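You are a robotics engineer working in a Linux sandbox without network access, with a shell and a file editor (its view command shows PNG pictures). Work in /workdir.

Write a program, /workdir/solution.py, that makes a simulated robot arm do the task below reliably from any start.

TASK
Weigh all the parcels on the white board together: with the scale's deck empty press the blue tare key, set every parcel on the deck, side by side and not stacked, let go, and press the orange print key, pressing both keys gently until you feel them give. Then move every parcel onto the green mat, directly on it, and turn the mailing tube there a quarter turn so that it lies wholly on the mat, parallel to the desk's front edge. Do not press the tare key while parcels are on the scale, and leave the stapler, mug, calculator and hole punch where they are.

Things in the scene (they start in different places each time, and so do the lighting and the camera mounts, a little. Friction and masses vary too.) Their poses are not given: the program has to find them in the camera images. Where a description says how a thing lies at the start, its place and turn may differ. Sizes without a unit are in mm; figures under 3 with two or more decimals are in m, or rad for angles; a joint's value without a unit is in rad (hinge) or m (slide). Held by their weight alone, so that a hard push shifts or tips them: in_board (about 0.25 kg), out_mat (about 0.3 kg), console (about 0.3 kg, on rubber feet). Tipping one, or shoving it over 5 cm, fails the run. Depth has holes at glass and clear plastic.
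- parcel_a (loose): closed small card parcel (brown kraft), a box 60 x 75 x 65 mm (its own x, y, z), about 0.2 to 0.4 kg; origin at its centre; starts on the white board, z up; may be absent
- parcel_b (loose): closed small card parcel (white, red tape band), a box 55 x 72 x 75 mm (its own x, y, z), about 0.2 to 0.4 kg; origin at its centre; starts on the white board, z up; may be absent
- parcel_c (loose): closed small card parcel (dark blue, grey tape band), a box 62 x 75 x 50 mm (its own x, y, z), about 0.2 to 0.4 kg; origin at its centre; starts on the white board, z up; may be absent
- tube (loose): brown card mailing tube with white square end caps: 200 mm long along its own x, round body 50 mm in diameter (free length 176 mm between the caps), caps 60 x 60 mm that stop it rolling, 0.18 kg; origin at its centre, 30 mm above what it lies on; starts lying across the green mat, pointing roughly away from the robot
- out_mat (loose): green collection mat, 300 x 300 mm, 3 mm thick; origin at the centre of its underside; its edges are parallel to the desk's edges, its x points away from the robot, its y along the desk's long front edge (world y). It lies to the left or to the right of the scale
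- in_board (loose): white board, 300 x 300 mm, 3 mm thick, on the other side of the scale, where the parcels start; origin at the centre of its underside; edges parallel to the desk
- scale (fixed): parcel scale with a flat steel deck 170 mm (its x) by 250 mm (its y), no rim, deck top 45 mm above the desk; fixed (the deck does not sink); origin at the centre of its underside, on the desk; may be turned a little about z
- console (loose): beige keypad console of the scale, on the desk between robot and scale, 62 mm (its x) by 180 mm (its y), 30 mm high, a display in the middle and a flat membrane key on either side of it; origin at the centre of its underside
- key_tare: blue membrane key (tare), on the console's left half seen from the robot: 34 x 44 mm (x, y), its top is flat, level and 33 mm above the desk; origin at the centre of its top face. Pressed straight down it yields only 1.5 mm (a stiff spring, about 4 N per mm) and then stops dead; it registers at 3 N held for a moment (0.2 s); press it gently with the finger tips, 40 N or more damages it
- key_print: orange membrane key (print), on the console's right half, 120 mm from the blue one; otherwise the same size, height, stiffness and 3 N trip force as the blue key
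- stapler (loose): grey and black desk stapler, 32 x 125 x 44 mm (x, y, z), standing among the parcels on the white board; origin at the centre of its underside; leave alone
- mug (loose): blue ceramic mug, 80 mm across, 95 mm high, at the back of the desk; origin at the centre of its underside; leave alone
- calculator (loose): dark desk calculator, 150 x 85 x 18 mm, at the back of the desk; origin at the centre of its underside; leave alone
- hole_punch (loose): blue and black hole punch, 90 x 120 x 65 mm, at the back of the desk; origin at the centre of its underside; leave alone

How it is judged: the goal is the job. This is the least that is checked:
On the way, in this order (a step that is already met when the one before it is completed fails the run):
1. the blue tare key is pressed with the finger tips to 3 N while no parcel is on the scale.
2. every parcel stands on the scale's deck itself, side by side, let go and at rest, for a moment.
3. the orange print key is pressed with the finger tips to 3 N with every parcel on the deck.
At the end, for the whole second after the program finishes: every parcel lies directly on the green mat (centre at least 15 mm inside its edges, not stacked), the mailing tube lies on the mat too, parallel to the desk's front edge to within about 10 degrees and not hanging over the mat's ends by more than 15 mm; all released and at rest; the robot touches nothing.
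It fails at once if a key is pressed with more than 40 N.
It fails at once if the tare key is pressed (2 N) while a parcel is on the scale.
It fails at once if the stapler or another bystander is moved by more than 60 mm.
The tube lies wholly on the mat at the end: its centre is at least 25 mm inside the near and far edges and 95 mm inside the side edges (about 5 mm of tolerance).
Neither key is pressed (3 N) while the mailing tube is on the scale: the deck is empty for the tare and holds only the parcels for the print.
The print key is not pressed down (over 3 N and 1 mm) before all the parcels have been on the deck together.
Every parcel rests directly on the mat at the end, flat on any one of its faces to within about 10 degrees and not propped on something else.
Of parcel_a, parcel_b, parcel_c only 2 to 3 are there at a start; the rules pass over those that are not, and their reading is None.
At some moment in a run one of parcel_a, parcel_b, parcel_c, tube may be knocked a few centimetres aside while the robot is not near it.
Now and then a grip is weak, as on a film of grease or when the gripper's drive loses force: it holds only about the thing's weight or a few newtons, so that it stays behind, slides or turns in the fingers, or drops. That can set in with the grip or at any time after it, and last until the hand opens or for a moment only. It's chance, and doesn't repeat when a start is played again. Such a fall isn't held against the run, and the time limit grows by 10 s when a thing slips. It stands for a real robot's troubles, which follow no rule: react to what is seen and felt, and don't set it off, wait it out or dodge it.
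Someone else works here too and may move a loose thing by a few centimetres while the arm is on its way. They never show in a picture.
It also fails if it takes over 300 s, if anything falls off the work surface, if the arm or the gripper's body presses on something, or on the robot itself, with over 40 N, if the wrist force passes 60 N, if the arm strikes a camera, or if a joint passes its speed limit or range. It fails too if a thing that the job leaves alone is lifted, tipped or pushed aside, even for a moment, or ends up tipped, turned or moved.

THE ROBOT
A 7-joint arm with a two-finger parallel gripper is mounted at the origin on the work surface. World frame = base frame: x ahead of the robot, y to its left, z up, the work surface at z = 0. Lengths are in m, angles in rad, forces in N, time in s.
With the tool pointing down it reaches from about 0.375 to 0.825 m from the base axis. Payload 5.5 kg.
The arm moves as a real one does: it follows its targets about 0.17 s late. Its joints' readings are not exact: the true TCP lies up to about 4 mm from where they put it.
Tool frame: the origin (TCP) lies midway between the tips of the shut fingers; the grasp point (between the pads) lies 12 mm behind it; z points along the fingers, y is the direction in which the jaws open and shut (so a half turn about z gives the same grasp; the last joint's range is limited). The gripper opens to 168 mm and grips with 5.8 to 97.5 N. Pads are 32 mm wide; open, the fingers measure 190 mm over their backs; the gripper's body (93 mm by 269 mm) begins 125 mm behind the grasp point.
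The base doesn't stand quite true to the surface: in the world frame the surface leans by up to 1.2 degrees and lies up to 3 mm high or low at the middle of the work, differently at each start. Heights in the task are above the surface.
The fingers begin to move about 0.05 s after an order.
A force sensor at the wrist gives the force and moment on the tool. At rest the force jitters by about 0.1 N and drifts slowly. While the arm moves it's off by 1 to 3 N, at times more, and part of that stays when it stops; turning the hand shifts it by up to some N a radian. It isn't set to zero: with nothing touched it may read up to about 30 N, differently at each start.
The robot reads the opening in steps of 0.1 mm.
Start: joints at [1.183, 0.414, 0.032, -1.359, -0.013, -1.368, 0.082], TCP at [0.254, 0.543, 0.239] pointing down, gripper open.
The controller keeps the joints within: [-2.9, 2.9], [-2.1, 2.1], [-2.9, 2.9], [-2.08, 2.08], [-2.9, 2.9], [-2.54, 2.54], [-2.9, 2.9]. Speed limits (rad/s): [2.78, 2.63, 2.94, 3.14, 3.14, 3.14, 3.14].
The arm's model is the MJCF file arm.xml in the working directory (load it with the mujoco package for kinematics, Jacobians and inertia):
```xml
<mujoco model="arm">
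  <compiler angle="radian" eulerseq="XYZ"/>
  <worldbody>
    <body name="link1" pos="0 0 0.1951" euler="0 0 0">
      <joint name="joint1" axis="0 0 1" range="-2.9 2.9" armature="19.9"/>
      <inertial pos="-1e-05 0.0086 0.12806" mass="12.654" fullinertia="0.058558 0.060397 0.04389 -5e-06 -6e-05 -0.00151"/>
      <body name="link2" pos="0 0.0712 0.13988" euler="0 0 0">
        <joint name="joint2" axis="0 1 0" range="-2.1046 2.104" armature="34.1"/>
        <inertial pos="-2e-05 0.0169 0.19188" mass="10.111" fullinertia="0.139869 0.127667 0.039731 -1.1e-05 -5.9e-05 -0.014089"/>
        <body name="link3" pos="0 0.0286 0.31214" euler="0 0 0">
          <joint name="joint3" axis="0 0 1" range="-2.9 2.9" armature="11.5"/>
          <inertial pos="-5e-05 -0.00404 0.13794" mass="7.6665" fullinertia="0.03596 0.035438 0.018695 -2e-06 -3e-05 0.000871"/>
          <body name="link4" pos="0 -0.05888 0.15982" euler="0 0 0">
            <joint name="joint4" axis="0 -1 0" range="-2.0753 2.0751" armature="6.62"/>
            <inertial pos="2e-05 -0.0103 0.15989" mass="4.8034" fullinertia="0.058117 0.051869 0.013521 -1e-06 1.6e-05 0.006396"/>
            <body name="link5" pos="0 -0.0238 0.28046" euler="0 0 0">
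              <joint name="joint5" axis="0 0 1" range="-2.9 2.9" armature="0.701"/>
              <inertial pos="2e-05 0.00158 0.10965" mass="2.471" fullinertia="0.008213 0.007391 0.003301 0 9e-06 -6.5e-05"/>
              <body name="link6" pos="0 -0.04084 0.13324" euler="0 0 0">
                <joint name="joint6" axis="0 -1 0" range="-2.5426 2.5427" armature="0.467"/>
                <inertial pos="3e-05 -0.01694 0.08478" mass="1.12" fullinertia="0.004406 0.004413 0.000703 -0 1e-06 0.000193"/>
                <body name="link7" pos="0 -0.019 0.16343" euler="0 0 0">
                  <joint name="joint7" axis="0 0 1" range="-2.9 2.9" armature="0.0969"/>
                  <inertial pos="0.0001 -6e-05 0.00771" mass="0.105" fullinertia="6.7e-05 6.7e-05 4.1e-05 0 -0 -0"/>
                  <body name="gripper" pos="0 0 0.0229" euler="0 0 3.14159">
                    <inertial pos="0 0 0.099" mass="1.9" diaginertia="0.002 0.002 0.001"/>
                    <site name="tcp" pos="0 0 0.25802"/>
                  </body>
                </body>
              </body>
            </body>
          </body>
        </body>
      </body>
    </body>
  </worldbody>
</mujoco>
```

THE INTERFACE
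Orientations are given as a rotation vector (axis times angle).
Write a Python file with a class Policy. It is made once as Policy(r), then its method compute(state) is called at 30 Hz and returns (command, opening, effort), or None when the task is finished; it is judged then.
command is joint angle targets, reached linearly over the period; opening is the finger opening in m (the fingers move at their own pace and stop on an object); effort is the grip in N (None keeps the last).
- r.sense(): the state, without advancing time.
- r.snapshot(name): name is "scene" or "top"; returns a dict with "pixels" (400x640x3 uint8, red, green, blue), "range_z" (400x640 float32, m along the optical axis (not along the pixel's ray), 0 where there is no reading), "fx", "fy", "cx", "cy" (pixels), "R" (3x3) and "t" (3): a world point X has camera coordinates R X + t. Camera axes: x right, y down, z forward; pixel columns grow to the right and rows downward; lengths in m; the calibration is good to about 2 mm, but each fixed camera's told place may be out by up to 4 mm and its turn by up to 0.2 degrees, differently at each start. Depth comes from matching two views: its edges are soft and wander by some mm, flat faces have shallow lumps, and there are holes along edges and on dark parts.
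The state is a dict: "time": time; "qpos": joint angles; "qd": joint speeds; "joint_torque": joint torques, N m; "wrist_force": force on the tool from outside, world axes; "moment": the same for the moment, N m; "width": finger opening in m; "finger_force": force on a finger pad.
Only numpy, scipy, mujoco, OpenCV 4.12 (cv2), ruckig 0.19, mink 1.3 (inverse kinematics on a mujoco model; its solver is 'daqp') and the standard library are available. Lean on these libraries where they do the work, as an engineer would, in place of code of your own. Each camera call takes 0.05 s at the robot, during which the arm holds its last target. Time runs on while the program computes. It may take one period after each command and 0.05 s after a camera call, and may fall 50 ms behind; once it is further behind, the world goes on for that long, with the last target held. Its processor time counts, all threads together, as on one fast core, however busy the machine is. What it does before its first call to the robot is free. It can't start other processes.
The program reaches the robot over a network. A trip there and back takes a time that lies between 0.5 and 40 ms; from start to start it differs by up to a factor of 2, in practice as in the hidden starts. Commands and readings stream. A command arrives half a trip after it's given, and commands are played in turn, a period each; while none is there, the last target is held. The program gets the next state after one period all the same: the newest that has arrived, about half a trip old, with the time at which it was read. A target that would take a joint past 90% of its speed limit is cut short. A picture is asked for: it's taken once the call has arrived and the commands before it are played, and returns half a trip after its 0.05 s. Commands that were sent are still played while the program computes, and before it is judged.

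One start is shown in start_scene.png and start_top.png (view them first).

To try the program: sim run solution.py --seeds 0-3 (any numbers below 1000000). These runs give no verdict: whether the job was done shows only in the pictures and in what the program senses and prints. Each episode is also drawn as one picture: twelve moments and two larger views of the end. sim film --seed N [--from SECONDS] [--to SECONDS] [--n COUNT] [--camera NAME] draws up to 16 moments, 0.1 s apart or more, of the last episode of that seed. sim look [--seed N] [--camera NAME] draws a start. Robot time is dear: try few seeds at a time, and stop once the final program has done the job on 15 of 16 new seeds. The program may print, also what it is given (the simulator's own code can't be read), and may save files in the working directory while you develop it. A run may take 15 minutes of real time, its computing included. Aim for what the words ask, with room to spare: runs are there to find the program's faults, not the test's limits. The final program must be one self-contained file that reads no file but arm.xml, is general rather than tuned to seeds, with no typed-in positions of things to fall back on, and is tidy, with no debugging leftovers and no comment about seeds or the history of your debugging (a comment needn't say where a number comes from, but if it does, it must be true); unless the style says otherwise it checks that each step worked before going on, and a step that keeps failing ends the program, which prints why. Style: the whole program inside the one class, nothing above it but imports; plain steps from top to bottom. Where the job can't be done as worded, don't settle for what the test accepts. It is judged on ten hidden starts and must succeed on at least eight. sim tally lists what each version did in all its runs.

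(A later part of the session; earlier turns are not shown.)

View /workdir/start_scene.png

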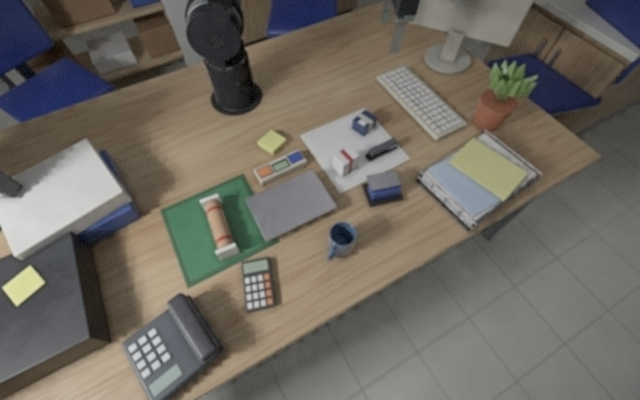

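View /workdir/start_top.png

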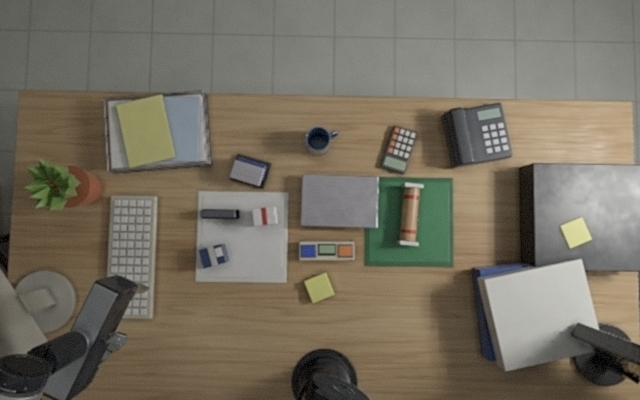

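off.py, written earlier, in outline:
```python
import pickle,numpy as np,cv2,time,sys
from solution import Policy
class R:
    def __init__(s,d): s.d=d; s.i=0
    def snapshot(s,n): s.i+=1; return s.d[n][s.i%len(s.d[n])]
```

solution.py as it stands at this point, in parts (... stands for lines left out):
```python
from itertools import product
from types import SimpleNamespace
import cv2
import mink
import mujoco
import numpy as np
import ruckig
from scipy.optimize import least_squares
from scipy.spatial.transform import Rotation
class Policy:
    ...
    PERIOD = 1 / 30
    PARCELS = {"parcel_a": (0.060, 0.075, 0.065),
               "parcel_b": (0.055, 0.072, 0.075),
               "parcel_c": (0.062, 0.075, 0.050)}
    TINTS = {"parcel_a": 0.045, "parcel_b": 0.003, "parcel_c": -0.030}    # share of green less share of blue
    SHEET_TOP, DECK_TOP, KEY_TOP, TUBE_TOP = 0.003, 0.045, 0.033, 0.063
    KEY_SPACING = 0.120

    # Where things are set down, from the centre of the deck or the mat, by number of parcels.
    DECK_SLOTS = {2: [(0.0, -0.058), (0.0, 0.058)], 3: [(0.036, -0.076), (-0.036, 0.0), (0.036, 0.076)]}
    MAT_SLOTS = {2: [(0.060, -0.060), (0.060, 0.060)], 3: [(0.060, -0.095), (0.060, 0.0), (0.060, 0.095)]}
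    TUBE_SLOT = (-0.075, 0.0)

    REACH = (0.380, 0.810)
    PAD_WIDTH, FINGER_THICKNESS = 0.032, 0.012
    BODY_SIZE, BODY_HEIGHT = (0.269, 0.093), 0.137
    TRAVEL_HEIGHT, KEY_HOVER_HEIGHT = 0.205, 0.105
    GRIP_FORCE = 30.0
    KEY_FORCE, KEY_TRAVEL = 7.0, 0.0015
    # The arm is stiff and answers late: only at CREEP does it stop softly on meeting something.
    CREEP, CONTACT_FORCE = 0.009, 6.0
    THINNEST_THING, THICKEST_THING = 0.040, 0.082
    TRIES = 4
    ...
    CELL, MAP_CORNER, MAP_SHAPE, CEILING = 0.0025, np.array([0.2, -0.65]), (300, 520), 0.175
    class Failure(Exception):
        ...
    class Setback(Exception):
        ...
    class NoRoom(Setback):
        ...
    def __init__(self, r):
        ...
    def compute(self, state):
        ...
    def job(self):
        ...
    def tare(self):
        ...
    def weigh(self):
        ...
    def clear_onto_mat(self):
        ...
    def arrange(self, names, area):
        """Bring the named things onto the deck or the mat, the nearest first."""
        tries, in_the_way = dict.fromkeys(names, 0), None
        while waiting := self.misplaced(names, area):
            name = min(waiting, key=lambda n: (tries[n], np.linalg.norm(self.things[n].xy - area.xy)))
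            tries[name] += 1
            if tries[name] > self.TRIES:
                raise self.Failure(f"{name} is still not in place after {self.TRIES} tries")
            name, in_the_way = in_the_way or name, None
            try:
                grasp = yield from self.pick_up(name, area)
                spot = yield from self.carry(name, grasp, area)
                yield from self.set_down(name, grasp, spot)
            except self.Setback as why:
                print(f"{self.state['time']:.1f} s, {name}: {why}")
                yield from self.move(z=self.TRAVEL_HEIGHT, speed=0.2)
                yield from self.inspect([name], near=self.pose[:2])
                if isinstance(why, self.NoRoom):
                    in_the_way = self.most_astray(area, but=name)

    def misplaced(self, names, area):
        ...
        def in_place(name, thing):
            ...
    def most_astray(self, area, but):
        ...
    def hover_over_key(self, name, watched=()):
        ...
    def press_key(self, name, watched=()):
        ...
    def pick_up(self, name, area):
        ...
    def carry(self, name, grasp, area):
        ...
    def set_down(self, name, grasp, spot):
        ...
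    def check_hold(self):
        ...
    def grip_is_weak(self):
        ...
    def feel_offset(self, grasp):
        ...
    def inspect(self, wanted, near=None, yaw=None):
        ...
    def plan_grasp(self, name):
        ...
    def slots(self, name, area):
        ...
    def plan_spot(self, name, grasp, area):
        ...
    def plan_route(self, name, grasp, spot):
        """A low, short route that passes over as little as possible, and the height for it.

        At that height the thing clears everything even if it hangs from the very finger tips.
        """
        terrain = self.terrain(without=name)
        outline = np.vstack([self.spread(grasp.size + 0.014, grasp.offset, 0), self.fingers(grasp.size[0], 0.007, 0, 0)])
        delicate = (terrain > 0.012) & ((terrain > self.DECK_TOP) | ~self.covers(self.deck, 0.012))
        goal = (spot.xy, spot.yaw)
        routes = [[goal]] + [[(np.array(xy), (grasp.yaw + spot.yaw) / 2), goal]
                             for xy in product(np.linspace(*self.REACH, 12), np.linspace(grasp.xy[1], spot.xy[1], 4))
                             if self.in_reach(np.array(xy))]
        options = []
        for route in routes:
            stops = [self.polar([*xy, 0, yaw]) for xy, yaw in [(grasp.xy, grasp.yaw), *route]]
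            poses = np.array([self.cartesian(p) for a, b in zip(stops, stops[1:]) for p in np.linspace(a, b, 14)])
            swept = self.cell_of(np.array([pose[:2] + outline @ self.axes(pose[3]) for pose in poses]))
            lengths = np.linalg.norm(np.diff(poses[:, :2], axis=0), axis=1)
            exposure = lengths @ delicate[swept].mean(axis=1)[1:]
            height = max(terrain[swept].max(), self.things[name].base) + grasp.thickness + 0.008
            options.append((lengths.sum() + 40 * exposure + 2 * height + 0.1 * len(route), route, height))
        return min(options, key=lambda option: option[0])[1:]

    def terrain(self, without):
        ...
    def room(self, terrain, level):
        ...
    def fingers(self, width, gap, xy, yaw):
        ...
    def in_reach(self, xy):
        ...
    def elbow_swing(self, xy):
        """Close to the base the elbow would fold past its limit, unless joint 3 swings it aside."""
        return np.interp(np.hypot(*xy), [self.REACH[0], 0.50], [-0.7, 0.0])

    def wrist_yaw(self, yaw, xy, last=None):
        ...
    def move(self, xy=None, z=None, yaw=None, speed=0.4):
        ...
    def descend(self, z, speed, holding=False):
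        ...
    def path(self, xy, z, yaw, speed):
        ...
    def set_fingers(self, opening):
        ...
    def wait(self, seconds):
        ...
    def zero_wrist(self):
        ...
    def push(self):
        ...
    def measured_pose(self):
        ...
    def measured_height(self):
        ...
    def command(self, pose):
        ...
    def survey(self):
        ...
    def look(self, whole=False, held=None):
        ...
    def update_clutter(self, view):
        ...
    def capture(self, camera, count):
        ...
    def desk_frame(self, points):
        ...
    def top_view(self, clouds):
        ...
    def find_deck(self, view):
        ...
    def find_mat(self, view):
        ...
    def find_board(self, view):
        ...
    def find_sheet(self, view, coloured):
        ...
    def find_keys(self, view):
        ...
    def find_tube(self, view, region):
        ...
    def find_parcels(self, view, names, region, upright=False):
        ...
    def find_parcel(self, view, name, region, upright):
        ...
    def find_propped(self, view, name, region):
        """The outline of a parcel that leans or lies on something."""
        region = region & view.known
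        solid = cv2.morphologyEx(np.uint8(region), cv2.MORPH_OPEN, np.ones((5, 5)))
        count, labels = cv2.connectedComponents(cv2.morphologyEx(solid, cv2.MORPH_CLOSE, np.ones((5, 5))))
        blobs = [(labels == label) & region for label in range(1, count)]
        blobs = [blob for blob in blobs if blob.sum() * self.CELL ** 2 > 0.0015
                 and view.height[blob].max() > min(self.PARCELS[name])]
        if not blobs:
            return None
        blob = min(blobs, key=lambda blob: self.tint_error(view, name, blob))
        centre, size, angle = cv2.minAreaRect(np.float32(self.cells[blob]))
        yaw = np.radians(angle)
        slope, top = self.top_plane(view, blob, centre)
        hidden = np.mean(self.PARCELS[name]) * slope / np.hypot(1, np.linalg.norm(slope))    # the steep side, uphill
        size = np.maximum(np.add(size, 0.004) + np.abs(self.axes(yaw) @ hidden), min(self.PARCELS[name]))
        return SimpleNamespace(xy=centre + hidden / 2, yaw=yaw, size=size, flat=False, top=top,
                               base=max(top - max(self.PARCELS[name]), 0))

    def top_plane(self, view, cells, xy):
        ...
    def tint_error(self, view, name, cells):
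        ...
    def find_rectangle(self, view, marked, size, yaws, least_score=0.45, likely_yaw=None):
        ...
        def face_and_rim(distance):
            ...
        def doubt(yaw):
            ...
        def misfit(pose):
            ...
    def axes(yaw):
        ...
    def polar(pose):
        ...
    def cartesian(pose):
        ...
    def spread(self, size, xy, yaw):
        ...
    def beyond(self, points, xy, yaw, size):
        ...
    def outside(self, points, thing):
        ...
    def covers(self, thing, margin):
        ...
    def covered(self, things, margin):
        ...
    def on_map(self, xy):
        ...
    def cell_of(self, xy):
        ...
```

```bash
cd /workdir; python - <<'E'
s=open('solution.py').read()
def rep(a,b):
    global s
    assert a in s,a
    s=s.replace(a,b)
rep("key=lambda n: (tries[n], np","key=lambda n: (tries[n] // 2, np")
rep("REACH = (0.380, 0.810)","REACH = (0.375, 0.820)")
rep("[-0.7, 0.0]","[-0.75, 0.0]")
rep('''        delicate = (terrain > 0.012) & ((terrain > self.DECK_TOP) | ~self.covers(self.deck, 0.012))
''','''        delicate = 1.0 * ((terrain > 0.012) & ((terrain > self.DECK_TOP) | ~self.covers(self.deck, 0.012)))
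        for key in self.keys.values():
            delicate += 4.0 * (np.linalg.norm(self.cells - key, axis=-1) < 0.09)
''')
rep('''        solid = cv2.morphologyEx(np.uint8(region), cv2.MORPH_OPEN, np.ones((5, 5)))
        count, labels = cv2.connectedComponents(cv2.morphologyEx(solid, cv2.MORPH_CLOSE, np.ones((5, 5))))
''','''        solid = cv2.morphologyEx(np.uint8(region), cv2.MORPH_CLOSE, np.ones((3, 3)))
        disc = cv2.getStructuringElement(cv2.MORPH_ELLIPSE, (9, 9))
        count, labels = cv2.connectedComponents(cv2.morphologyEx(solid, cv2.MORPH_OPEN, disc))
''')
open('solution.py','w').write(s)
E
cat > t_prop.py <<'E'
from off import *
from types import SimpleNamespace as NS
d=pickle.load(open('data/s6.pkl','rb')); p=Policy(R(d)); p.state=d['st']; p.survey()
run=pickle.load(open('data/run_8394314603.pkl','rb')); ims=[]
for l in run['looks']:
    if round(l['t']) in (81,89):
        v=NS(**{k:(x if x.dtype==bool else x.astype(np.float32)) for k,x in l['view'].items()})
        th={k:x for k,x in l['things'].items() if k!='parcel_a'}
        reg=(v.height>p.bare_desk+.015)&~p.covered(th,.006)
        a=p.find_propped(v,'parcel_a',reg); print(a, l['things']['parcel_a'])
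        p.things=dict(th,parcel_a=a); p.clutter=l['clutter'].astype(np.float32); g=p.plan_grasp('parcel_a'); print(g)
        ims.append(np.hstack([draw(p,v)[:300,880:1480],cv2.resize(np.dstack([np.uint8(reg&v.known)*255,np.uint8(np.clip(p.clutter*2000,0,255)),np.uint8(np.clip(p.bare_desk*2000,0,255))]),None,fx=2,fy=2,interpolation=0)[::-1,::-1][60:360,80:680]]))
cv2.imwrite('a.png',cv2.resize(np.vstack(ims),None,fx=1.5,fy=1.5))
E
python t_prop.py; cat solution.py
```

View /workdir/a.png

```text
namespace(xy=array([0.6611, 0.1561]), yaw=np.float64(1.5707963267948966), size=array([0.1069, 0.0868]), flat=False, top=np.float64(0.09050941107607174), base=np.float64(0.015509411076071747)) namespace(xy=array([0.6614, 0.1553]), yaw=np.float64(1.5707963267948966), size=array([0.1085, 0.0862]), flat=False, top=np.float64(0.09033208351510214), base=np.float64(0.015332083515102138))
namespace(merit=np.float64(-0.01593284819822399), xy=array([0.6611, 0.1561]), z=np.float64(0.05850941107607174), yaw=np.float64(0.0), size=array([0.0868, 0.1069]), opening=np.float64(0.13483212049555998), thickness=np.float64(0.075), offset=array([0., 0.]))
namespace(xy=array([0.6675, 0.1566]), yaw=np.float64(1.5707963267948966), size=array([0.1058, 0.079 ]), flat=False, top=np.float64(0.09050999495019237), base=np.float64(0.015509994950192368)) namespace(xy=array([0.6658, 0.1557]), yaw=np.float64(1.5707963267948966), size=array([0.1025, 0.0774]), flat=False, top=np.float64(0.09105486941057521), base=np.float64(0.016054869410575212))
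namespace(merit=np.float64(-0.012818373563955921), xy=array([0.6675, 0.1566]), z=np.float64(0.058509994950192365), yaw=np.float64(0.0), size=array([0.079 , 0.1058]), opening=np.float64(0.1270459339098898), thickness=np.float64(0.075), offset=array([0., 0.]))
from itertools import product
from types import SimpleNamespace

import cv2
import mink
import mujoco
import numpy as np
import ruckig
from scipy.optimize import least_squares
from scipy.spatial.transform import Rotation


class Policy:
    """Tare the scale, weigh the parcels, print, and clear them onto the mat.

    The job is a generator (see job) that yields one command per period. All
    places are in the desk frame: the world frame, levelled to the desk's surface.
    A thing is a rectangle seen from above (xy, yaw, size) with a top and a base
    height. The hand's pose is (x, y, z, yaw of the jaws), always pointing down.
    """

    PERIOD = 1 / 30
    PARCELS = {"parcel_a": (0.060, 0.075, 0.065),
               "parcel_b": (0.055, 0.072, 0.075),
               "parcel_c": (0.062, 0.075, 0.050)}
    TINTS = {"parcel_a": 0.045, "parcel_b": 0.003, "parcel_c": -0.030}    # share of green less share of blue
    SHEET_TOP, DECK_TOP, KEY_TOP, TUBE_TOP = 0.003, 0.045, 0.033, 0.063
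    KEY_SPACING = 0.120

    # Where things are set down, from the centre of the deck or the mat, by number of parcels.
    DECK_SLOTS = {2: [(0.0, -0.058), (0.0, 0.058)], 3: [(0.036, -0.076), (-0.036, 0.0), (0.036, 0.076)]}
    MAT_SLOTS = {2: [(0.060, -0.060), (0.060, 0.060)], 3: [(0.060, -0.095), (0.060, 0.0), (0.060, 0.095)]}
    TUBE_SLOT = (-0.075, 0.0)

    REACH = (0.375, 0.820)
    PAD_WIDTH, FINGER_THICKNESS = 0.032, 0.012
    BODY_SIZE, BODY_HEIGHT = (0.269, 0.093), 0.137
    TRAVEL_HEIGHT, KEY_HOVER_HEIGHT = 0.205, 0.105
    GRIP_FORCE = 30.0
    KEY_FORCE, KEY_TRAVEL = 7.0, 0.0015
    # The arm is stiff and answers late: only at CREEP does it stop softly on meeting something.
    CREEP, CONTACT_FORCE = 0.009, 6.0
    THINNEST_THING, THICKEST_THING = 0.040, 0.082
    TRIES = 4

    # The map of the desk: rows run along x, columns along y. What is higher than
    # CEILING is the arm.
    CELL, MAP_CORNER, MAP_SHAPE, CEILING = 0.0025, np.array([0.2, -0.65]), (300, 520), 0.175

    class Failure(Exception):
        """A step that cannot be done; it ends the program."""

    class Setback(Exception):
        """A try at moving a thing that went wrong; another try follows."""

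    class NoRoom(Setback):
        """There is no free place to set a thing down."""

    def __init__(self, r):
        self.r = r
        cv2.setNumThreads(1)
        model = mujoco.MjModel.from_xml_path("arm.xml")
        self.arm = mink.Configuration(model)
        self.measured_arm = mink.Configuration(model)
        self.hand_task = mink.FrameTask("tcp", "site", position_cost=1.0, orientation_cost=0.5)
        self.elbow_task = mink.PostureTask(model, cost=[0, 0, 0.05, 0, 0, 0, 0])
        self.joint_limits = [mink.ConfigurationLimit(model, min_distance_from_limits=0.02)]
        self.cells = self.MAP_CORNER + self.CELL * np.moveaxis(np.indices(self.MAP_SHAPE), 0, -1)
        self.things = {}
        self.steps = self.job()

    def compute(self, state):
        self.state = state
        try:
            return next(self.steps, None)
        except self.Failure as why:
            print(f"Stopped at {state['time']:.1f} s: {why}")
            return None

    # ------------------------------------------------------------------ the job

    def job(self):
        self.survey()
        yield from self.tare()
        yield from self.weigh()
        yield from self.clear_onto_mat()
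        print(f"Done at {self.state['time']:.1f} s")

    def tare(self):
        if any(self.outside(thing.xy, self.deck) < 0 for thing in self.things.values()):
            raise self.Failure("the deck is not empty, so the scale cannot be tared")
        for _ in range(self.TRIES):
            yield from self.hover_over_key("tare")
            if (yield from self.press_key("tare")):
                return
        raise self.Failure("the tare key does not give")

    def weigh(self):
        """Load the deck and print. The print counts if all is on the deck before and after it."""
        for _ in range(self.TRIES):
            yield from self.arrange(self.parcel_names, self.deck)
            yield from self.hover_over_key("print", self.parcel_names)
            if self.misplaced(self.parcel_names, self.deck):
                yield from self.move(z=self.TRAVEL_HEIGHT)
            elif (yield from self.press_key("print", self.parcel_names)) \
                    and not self.misplaced(self.parcel_names, self.deck):
                return
        raise self.Failure("the print key does not give, or the parcels do not stay on the deck")

    def clear_onto_mat(self):
        """Turn the tube, which makes room, then bring the parcels."""
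        for _ in range(self.TRIES):
            yield from self.arrange(["tube"], self.mat)
            yield from self.arrange(self.parcel_names, self.mat)
            yield from self.inspect(self.things)
            if not self.misplaced(self.things, self.mat):
                return
        raise self.Failure("the things do not stay in place on the mat")

    def arrange(self, names, area):
        """Bring the named things onto the deck or the mat, the nearest first."""
        tries, in_the_way = dict.fromkeys(names, 0), None
        while waiting := self.misplaced(names, area):
            name = min(waiting, key=lambda n: (tries[n] // 2, np.linalg.norm(self.things[n].xy - area.xy)))
            tries[name] += 1
            if tries[name] > self.TRIES:
                raise self.Failure(f"{name} is still not in place after {self.TRIES} tries")
            name, in_the_way = in_the_way or name, None
            try:
                grasp = yield from self.pick_up(name, area)
                spot = yield from self.carry(name, grasp, area)
                yield from self.set_down(name, grasp, spot)
            except self.Setback as why:
                print(f"{self.state['time']:.1f} s, {name}: {why}")
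                yield from self.move(z=self.TRAVEL_HEIGHT, speed=0.2)
                yield from self.inspect([name], near=self.pose[:2])
                if isinstance(why, self.NoRoom):
                    in_the_way = self.most_astray(area, but=name)

    def misplaced(self, names, area):
        """Those of the named things that do not lie flat and wholly on the area (the tube: along y)."""
        def in_place(name, thing):
            return (thing.flat and thing.base == area.top
                    and self.outside(self.spread(thing.size, thing.xy, thing.yaw), area).max() < 0.003
                    and (name != "tube" or abs(np.sin(thing.yaw)) < np.sin(np.radians(4))))

        return [name for name in names if not in_place(name, self.things[name])]

    def most_astray(self, area, but):
        """Of the things on the area, the one furthest from any slot of its own."""
        there = [name for name, thing in self.things.items() if name != but and self.outside(thing.xy, area) < 0]
        return max(there, default=None,
                   key=lambda name: np.linalg.norm(self.slots(name, area) - self.things[name].xy, axis=1).min())

    # ----------------------------------------------------------------- handling

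    def hover_over_key(self, name, watched=()):
        """Bring the shut fingers close over a key, and follow it if the console has been moved."""
        self.opening = 0.0
        for _ in range(self.TRIES):
            xy, along = self.keys[name], self.keys["tare"] - self.keys["print"]
            yaw = self.wrist_yaw(np.arctan2(along[1], along[0]), xy)
            yield from self.move(xy, yaw=yaw)
            yield from self.move(z=self.KEY_HOVER_HEIGHT)
            yield from self.wait(0.3)
            if not self.look() >= {"keys", *watched}:
                yield from self.move(z=self.TRAVEL_HEIGHT)
                yield from self.inspect(["keys", *watched])
                yield from self.move(xy, yaw=yaw)
            if np.linalg.norm(self.keys[name] - xy) < 0.006:
                return
        raise self.Failure(f"the {name} key does not stay where it is")

    def press_key(self, name, watched=()):
        """Press until the key gives and hold it. Returns whether it was felt and seen to work."""
        xy = self.keys[name]
        yield from self.set_fingers(0.0)
        yield from self.move(xy, self.KEY_TOP + 0.013, speed=0.2)
        yield from self.zero_wrist()
        touch_height = self.measured_height()
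        while self.push() < self.KEY_FORCE and self.pose[2] > self.KEY_TOP - 0.014:
            speed = np.interp(self.push(), [0.5, 2.5, self.KEY_FORCE], [0.005, 0.002, 0.0007])
            yield self.command(self.pose - [0, 0, speed * self.PERIOD, 0])
            if self.push() < 1.5:
                touch_height = self.measured_height()
        forces = []
        for _ in range(15):
            yield self.command(self.pose)
            forces.append(self.push())
        bottom = self.measured_height()

        yield from self.move(z=self.pose[2] + 0.008, speed=0.03)
        yield from self.wait(0.3)
        force, give = min(forces) - max(self.push(), 0), touch_height - bottom
        yield from self.move(z=self.TRAVEL_HEIGHT)
        yield from self.inspect(["keys", *watched], near=xy, yaw=self.pose[3])
        miss = np.linalg.norm(self.keys[name] - xy)
        print(f"{self.state['time']:.1f} s, {name} key: {force:.1f} N, "
              f"gave {1000 * give:.1f} mm, {1000 * miss:.0f} mm from its centre")
        if force < 4.0 or give < 0.4 * self.KEY_TRAVEL or miss > 0.012:
            return False
        error = bottom - (self.KEY_TOP - self.KEY_TRAVEL)    # touch tells the desk's height better than the cameras
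        self.desk_origin[2] += error
        self.pose[2] -= error
        return True

    def pick_up(self, name, area):
        """Take a fresh look at a thing, grip it and lift it to carrying height. Returns the grasp."""
        thing = self.things[name]
        self.opening = thing.size[0] + 0.048
        yield from self.inspect([name], near=thing.xy, yaw=thing.yaw)
        thing = self.things[name]
        grasp = self.plan_grasp(name)
        _, height = self.plan_route(name, grasp, self.plan_spot(name, grasp, area))

        self.opening = grasp.opening
        yield from self.move(grasp.xy, yaw=grasp.yaw)
        yield from self.set_fingers(grasp.opening)
        yield from self.move(z=thing.top + (0.006 if thing.flat else 0.020), speed=0.2)
        yield from self.zero_wrist()
        if (yield from self.descend(thing.top - 0.008, self.CREEP)) \
                or (yield from self.descend(grasp.z, 0.03 if thing.flat else self.CREEP)):
            yield self.command(self.pose + [0, 0, 0.003, 0])
            raise self.Setback("the fingers met something on the way down")
        yield from self.zero_wrist()

        yield from self.set_fingers(0.0)
        squarely = self.THINNEST_THING < self.state["width"] < self.THICKEST_THING
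        if not squarely or self.grip_is_weak():
            yield from self.set_fingers(grasp.opening)
            raise self.Setback("the grip is weak" if squarely else "it is not squarely between the fingers")
        yield from self.move(z=height, speed=0.15)
        yield from self.wait(0.2)
        self.check_hold()
        return grasp

    def carry(self, name, grasp, area):
        """Check the grip and that there is still room, then carry the thing over its spot. Returns the spot."""
        self.look(held=name)
        yield from self.wait(0.1)
        self.check_hold()
        origin = SimpleNamespace(centre=self.things[name].xy, yaw=grasp.yaw, level=self.things[name].base)
        try:
            if self.grip_is_weak():
                raise self.Setback("the grip has gone weak")
            self.feel_offset(grasp)
            spot = self.plan_spot(name, grasp, area)
        except self.Setback:
            yield from self.set_down(name, grasp, origin)
            raise
        route, height = self.plan_route(name, grasp, spot)
        yield from self.move(z=max(height, self.pose[2]), speed=0.15)
        for xy, yaw in route:
            yield from self.move(xy, yaw=yaw, speed=0.25)
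            self.check_hold()
        return spot

    def set_down(self, name, grasp, spot):
        """Lower the thing until it is felt to stand, let go and rise. It may have slid down in the fingers."""
        top, rest_height = spot.level + grasp.thickness, spot.level + grasp.z - self.things[name].base
        yield from self.move(z=top + 0.004, speed=0.15)
        yield from self.zero_wrist()
        touched = yield from self.descend(spot.level + 0.010, self.CREEP, holding=True)
        as_expected = touched and abs(self.pose[2] - rest_height) < 0.007
        yield from self.set_fingers(self.state["width"] + 0.024)
        self.things[name] = SimpleNamespace(xy=spot.centre, yaw=spot.yaw, size=grasp.size, flat=True,
                                            base=spot.level, top=top)
        if not as_expected:
            raise self.Setback("it did not touch down where expected")
        yield from self.move(z=self.TRAVEL_HEIGHT, speed=0.2)

    def check_hold(self):
        if self.state["width"] < self.THINNEST_THING:
            raise self.Setback("it slipped from the fingers")

    def grip_is_weak(self):
        return self.state["finger_force"] < self.GRIP_FORCE / 2

    def feel_offset(self, grasp):
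        """If the thing was moved along the pads after the last look, the moment of its weight tells how far."""
        weight = np.clip(-self.push(), 1.8, 4.0)
        lever = -(self.state["moment"] - self.moment_zero)[:2] @ self.axes(grasp.yaw)[0] / weight
        if abs(lever - grasp.offset[1]) > 0.016:
            grasp.offset[1] = np.clip(lever, -0.04, 0.04)

    def inspect(self, wanted, near=None, yaw=None):
< truncated lines 291-570 >
...ined & ~self.covered(seen, 0.006)):
                    seen[name] = parcel
        self.things |= seen

        self.clutter = np.minimum(self.clutter, np.where(self.covered(self.things, 0.010), self.bare_desk, np.inf))
        self.update_clutter(view)
        return set(seen) | ({"keys"} if keys else set())

    def update_clutter(self, view):
        """Note the height of all that is not a parcel or the tube. Edges, which do not show, count as high."""
        visible = view.known & ~self.covered(self.things, 0.010)
        height = np.where(visible & (view.height > 0.012), view.height, 0)
        height[self.covers(self.deck, 0.008) & (height < self.DECK_TOP + 0.012)] = 0
        edges = cv2.dilate(height, np.ones((5, 5)))
        height = np.where(visible, height, np.maximum(self.clutter, edges))
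        self.clutter = np.float32(np.maximum(height, self.DECK_TOP * self.covers(self.deck, 0.002) - 1e-6))

    def capture(self, camera, count):
        """World points and colours of the upward-facing surfaces, averaged over some pictures."""
        shots = [self.r.snapshot(camera) for _ in range(count)]
        shot = shots[0]
        depths = np.stack([s["range_z"] for s in shots])
        readings = (depths > 0).sum(axis=0)
        depth = depths.sum(axis=0) / np.maximum(readings, 1)
        rows, columns = np.indices(depth.shape)
        rays = np.dstack([(columns - shot["cx"]) / shot["fx"], (rows - shot["cy"]) / shot["fy"],
                          np.ones(depth.shape)])
        points = ((rays * depth[..., None] - shot["t"]) @ shot["R"]).astype(np.float32)
        if camera == "scene":
            self.scene_camera_xy = -(shot["t"] @ shot["R"])[:2]

        valid = (readings > 0).astype(np.float32)[..., None]
        smooth = cv2.GaussianBlur(points * valid, (0, 0), 0.9) \
            / (cv2.GaussianBlur(valid, (0, 0), 0.9)[..., None] + 1e-6)
        normals = np.cross(*np.gradient(smooth, axis=(0, 1)))
        normals /= np.linalg.norm(normals, axis=-1, keepdims=True) + 1e-12
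        facing = np.abs(np.sum(normals * (rays @ shot["R"]), axis=-1)) / np.linalg.norm(rays, axis=-1)
        upward = (np.abs(normals[..., 2]) > 0.6) & (facing > 0.45)    # soft edges are seen edge-on
        arm = cv2.dilate(np.uint8((points[..., 2] > self.CEILING) & (readings > 0)), np.ones((7, 7)))
        keep = (readings > 0) & upward & (arm == 0) & (points[..., 2] > -0.04)
        return points[keep], np.mean([s["pixels"][keep] for s in shots], axis=0)

    def desk_frame(self, points):
        """The desk frame (turn, origin) as one camera sees it."""
        points = points[self.on_map(points[:, :2])].astype(float)
        design = np.column_stack([points[:, :2], np.ones(len(points))])
        plane = np.zeros(3)
        for tolerance in (0.025, 0.015, 0.010, 0.007, 0.005, 0.005):
            near = np.abs(points[:, 2] - design @ plane) < tolerance
            plane = np.linalg.lstsq(design[near], points[near, 2], rcond=None)[0]
        return Rotation.from_rotvec([plane[1], -plane[0], 0]), np.array([0, 0, plane[2]])

    def top_view(self, clouds):
        """Height and colour of each map cell, and whether it was seen at all."""
        sums = np.zeros(self.MAP_SHAPE + (5,), np.float32)
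        for camera, (points, colours) in clouds.items():
            turn, origin = self.to_desk[camera]
            points = (points - origin) @ turn.as_matrix()
            keep = self.on_map(points[:, :2])
            index = np.ravel_multi_index(self.cell_of(points[keep, :2]), self.MAP_SHAPE)
            for layer, values in enumerate([None, points[keep, 2], *(colours[keep] / self.white[camera]).T]):
                sums[..., layer] += np.bincount(index, values, sums[..., 0].size).reshape(self.MAP_SHAPE)
        sums = cv2.GaussianBlur(sums, (0, 0), 0.9)
        means = sums / (sums[..., :1] + 1e-6)
        brightness = means[..., 2:].sum(axis=-1) + 1e-6
        red, green, blue = np.moveaxis(means[..., 2:], -1, 0) / brightness
        return SimpleNamespace(known=sums[..., 0] > 0.09, height=means[..., 1],
                               brightness=brightness, red=red, green=green, blue=blue)

    def find_deck(self, view):
        level = np.abs(view.height - self.DECK_TOP) < 0.008
        deck = self.find_rectangle(view, level, (0.170, 0.250), np.radians([-15, -7, 0, 7, 15]))
        if not deck:
            raise self.Failure("the scale is not to be seen")
        deck.top = self.DECK_TOP
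        return deck

    def find_mat(self, view):
        return self.find_sheet(view, view.green > view.red + 0.02)

    def find_board(self, view):
        warmth = view.red - view.blue
        wood = np.median(warmth[view.known & (view.height < 0.012)])
        return self.find_sheet(view, (warmth < wood / 2) & (view.green < view.red + 0.02))

    def find_sheet(self, view, coloured):
        bare = SimpleNamespace(known=view.known & (view.height < 0.012))
        sheet = self.find_rectangle(bare, coloured, (0.300, 0.300), [0.0], 0.25)
        if sheet:
            sheet.top = self.SHEET_TOP
        return sheet

    def find_keys(self, view):
        """The centres of both keys, or None unless both are in view."""
        ahead, aside = np.moveaxis(self.cells - self.deck.xy, -1, 0)
        level = view.known & (np.abs(view.height - self.KEY_TOP) < 0.010) & (ahead < 0) & (np.abs(aside) < 0.2)
        keys = {}
        for name, colour in (("tare", view.blue - view.red), ("print", view.red - view.blue)):
            peak = cv2.blur(colour * level, (9, 9)).max()
            share = 0.4 if name == "tare" else 0.65    # the beige console is a little orange itself
            key = self.find_rectangle(view, level & (colour > share * peak), (0.034, 0.044),
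                                      np.radians([-20, 0, 20]), 0.35)
            if not key or peak < 0.06:
                return None
            keys[name] = key.xy
        spacing = np.linalg.norm(keys["tare"] - keys["print"])
        return keys if abs(spacing - self.KEY_SPACING) < 0.008 else None

    def find_tube(self, view, region):
        """Only the upper part of the round body shows in the view, so it looks narrower."""
        level = region & (np.abs(view.height - (self.TUBE_TOP - 0.009)) < 0.012) & (view.red > view.blue - 0.03)
        tube = self.find_rectangle(view, level, (0.042, 0.200), np.radians(np.arange(0, 180, 6)), 0.35)
        if tube:
            tube.size, tube.top, tube.base, tube.flat = np.array([0.060, 0.200]), self.TUBE_TOP, self.SHEET_TOP, True
        return tube

    def find_parcels(self, view, names, region, upright=False):
        """The parcels in the region; where two names fit one box, the better fit gets it."""
        found = {}
        matches = {name: self.find_parcel(view, name, region, upright) for name in names}
        while matches := {name: match for name, match in matches.items() if match}:
            name = max(matches, key=lambda n: matches[n].score)
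            parcel = found[name] = matches.pop(name)
            region = region & ~self.covers(parcel, 0.003)
            for other, match in matches.items():
                if np.linalg.norm(match.xy - parcel.xy) < 0.045:
                    matches[other] = self.find_parcel(view, other, region, upright)
        return found

    def find_parcel(self, view, name, region, upright):
        """The parcel lying on any of its faces, at desk level or on the deck."""
        sides = self.PARCELS[name]
        last = self.things.get(name)    # where the view leaves doubt, it is most likely still as it was
        matches = []
        for base in (self.SHEET_TOP,) if upright else (self.SHEET_TOP, self.DECK_TOP):
            for up in (2,) if upright else range(3):
                level = region & (np.abs(view.height - base - sides[up]) < 0.008)
                parcel = self.find_rectangle(view, level, np.sort(np.delete(sides, up)), np.radians(np.arange(0, 180, 12)),
                                             likely_yaw=last and last.yaw + np.pi / 2 * (last.size[0] > last.size[1]))
                if parcel:
                    middle = self.covers(parcel, -0.008) & view.known
                    slope, top = self.top_plane(view, middle, parcel.xy)
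                    parcel.base, parcel.top = base, base + sides[up]
                    parcel.flat = np.hypot(*slope) < np.radians(8)
                    parcel.score -= 25 * abs(top - parcel.top) + 8 * self.tint_error(view, name, middle)
                    if last:
                        parcel.score += 0.08 * (abs(parcel.top - last.top) < 0.001) \
                            + 0.08 * (np.linalg.norm(parcel.xy - last.xy) < 0.06)
                    matches.append(parcel)
        return max((match for match in matches if match.score > 0.3), key=lambda match: match.score, default=None)

    def find_propped(self, view, name, region):
        """The outline of a parcel that leans or lies on something."""
        region = region & view.known
        solid = cv2.morphologyEx(np.uint8(region), cv2.MORPH_CLOSE, np.ones((3, 3)))
        disc = cv2.getStructuringElement(cv2.MORPH_ELLIPSE, (9, 9))
        count, labels = cv2.connectedComponents(cv2.morphologyEx(solid, cv2.MORPH_OPEN, disc))
        blobs = [(labels == label) & region for label in range(1, count)]
        blobs = [blob for blob in blobs if blob.sum() * self.CELL ** 2 > 0.0015
                 and view.height[blob].max() > min(self.PARCELS[name])]
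        if not blobs:
            return None
        blob = min(blobs, key=lambda blob: self.tint_error(view, name, blob))
        centre, size, angle = cv2.minAreaRect(np.float32(self.cells[blob]))
        yaw = np.radians(angle)
        slope, top = self.top_plane(view, blob, centre)
        hidden = np.mean(self.PARCELS[name]) * slope / np.hypot(1, np.linalg.norm(slope))    # the steep side, uphill
        size = np.maximum(np.add(size, 0.004) + np.abs(self.axes(yaw) @ hidden), min(self.PARCELS[name]))
        return SimpleNamespace(xy=centre + hidden / 2, yaw=yaw, size=size, flat=False, top=top,
                               base=max(top - max(self.PARCELS[name]), 0))

    def top_plane(self, view, cells, xy):
        """The slope of the plane through these cells, and its height at xy."""
        design = np.column_stack([self.cells[cells] - xy, np.ones(cells.sum())])
        plane = np.linalg.lstsq(design, view.height[cells], rcond=None)[0]
        return plane[:2], plane[2]

    def tint_error(self, view, name, cells):
        """How far the cells are from the parcel's place on the scale from blue to kraft."""
        tint = np.mean((view.green - view.blue)[cells])
        return abs(np.clip(tint, min(self.TINTS.values()), max(self.TINTS.values())) - self.TINTS[name])

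    def find_rectangle(self, view, marked, size, yaws, least_score=0.45, likely_yaw=None):
        """The rectangle of this size that best covers the marked cells, or None."""
        size = np.array(size)
        marked = marked & view.known
        if marked.sum() * self.CELL ** 2 < least_score * size.prod():
            return None
        radius = int((np.linalg.norm(size) / 2 + 0.015) / (2 * self.CELL))
        left, upper, width, height = cv2.boundingRect(np.uint8(marked))
        window = np.s_[max(upper - 2 * radius, 0):upper + height + 2 * radius,
                       max(left - 2 * radius, 0):left + width + 2 * radius]
        cells, known, marked = self.cells[window], view.known[window], np.float32(marked[window])
        votes = 2 * marked - known

        def face_and_rim(distance):
            face, rim = np.float32(distance < 0), np.float32((distance > 0.003) & (distance < 0.013))
            return face / face.sum(), rim / rim.sum()

        def doubt(yaw):
            return 0 if likely_yaw is None else 0.05 * np.sin(yaw - likely_yaw) ** 2

        # Try every yaw and place on a grid of half the resolution.
        offsets = 2 * self.CELL * (np.moveaxis(np.indices((2 * radius + 1,) * 2), 0, -1) - radius)
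        coarse_votes, coarse_marked = (cv2.blur(layer, (3, 3))[::2, ::2] for layer in (votes, marked))
        starts = []
        for yaw in yaws:
            face, rim = face_and_rim(self.beyond(offsets, 0, yaw, size))
            scores = cv2.filter2D(coarse_votes, -1, face, borderType=cv2.BORDER_CONSTANT) \
                - cv2.filter2D(coarse_marked, -1, rim, borderType=cv2.BORDER_CONSTANT) - doubt(yaw)
            starts.append((scores.max(), *cells[::2, ::2].reshape(-1, 2)[scores.argmax()], yaw))
        score, *pose = max(starts)
        if score < least_score - 0.1:
            return None

        # Then fit the edges closely.
        edge = known & (np.abs(self.beyond(cells, pose[:2], pose[2], size)) < 0.022)

        def misfit(pose):
            return 0.5 - 0.5 * np.tanh(self.beyond(cells[edge], pose[:2], pose[2], size) / 0.005) - marked[edge]

        pose = least_squares(misfit, pose, x_scale=[0.003, 0.003, 0.05], ftol=1e-4).x
        face, rim = face_and_rim(self.beyond(cells, pose[:2], pose[2], size))
        score = np.sum(votes * face - marked * rim) - doubt(pose[2])
        return SimpleNamespace(xy=pose[:2], yaw=pose[2], size=size, score=score) if score > least_score else None

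    # ----------------------------------------------------------------- geometry

    @staticmethod
    def axes(yaw):
        """The two unit axes, as rows, of a frame turned by yaw."""
        return np.array([[np.cos(yaw), np.sin(yaw)], [-np.sin(yaw), np.cos(yaw)]])

    @staticmethod
    def polar(pose):
        return [np.hypot(pose[0], pose[1]), np.arctan2(pose[1], pose[0]), pose[2], pose[3]]

    @staticmethod
    def cartesian(pose):
        return np.array([pose[0] * np.cos(pose[1]), pose[0] * np.sin(pose[1]), pose[2], pose[3]])

    def spread(self, size, xy, yaw):
        """Points spread over a rectangle, its edges included."""
        lines = [np.linspace(-side / 2, side / 2, int(side / 0.012) + 2) for side in size]
        return xy + np.stack(np.meshgrid(*lines), axis=-1).reshape(-1, 2) @ self.axes(yaw)

    def beyond(self, points, xy, yaw, size):
        """How far points lie outside a rectangle (negative inside)."""
        excess = np.abs((points - xy) @ self.axes(yaw).T) - size / 2
        return np.maximum(excess[..., 0], excess[..., 1])

    def outside(self, points, thing):
        return self.beyond(points, thing.xy, thing.yaw, thing.size)

    def covers(self, thing, margin):
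        return self.outside(self.cells, thing) < margin

    def covered(self, things, margin):
        cells = np.zeros(self.MAP_SHAPE, bool)
        for thing in things.values():
            cells |= self.covers(thing, margin)
        return cells

    def on_map(self, xy):
        return np.all((xy > self.cells[0, 0]) & (xy < self.cells[-1, -1]), axis=-1)

    def cell_of(self, xy):
        index = np.rint((xy - self.MAP_CORNER) / self.CELL).astype(int)
        return tuple(np.moveaxis(np.clip(index, 0, np.array(self.MAP_SHAPE) - 1), -1, 0))
```

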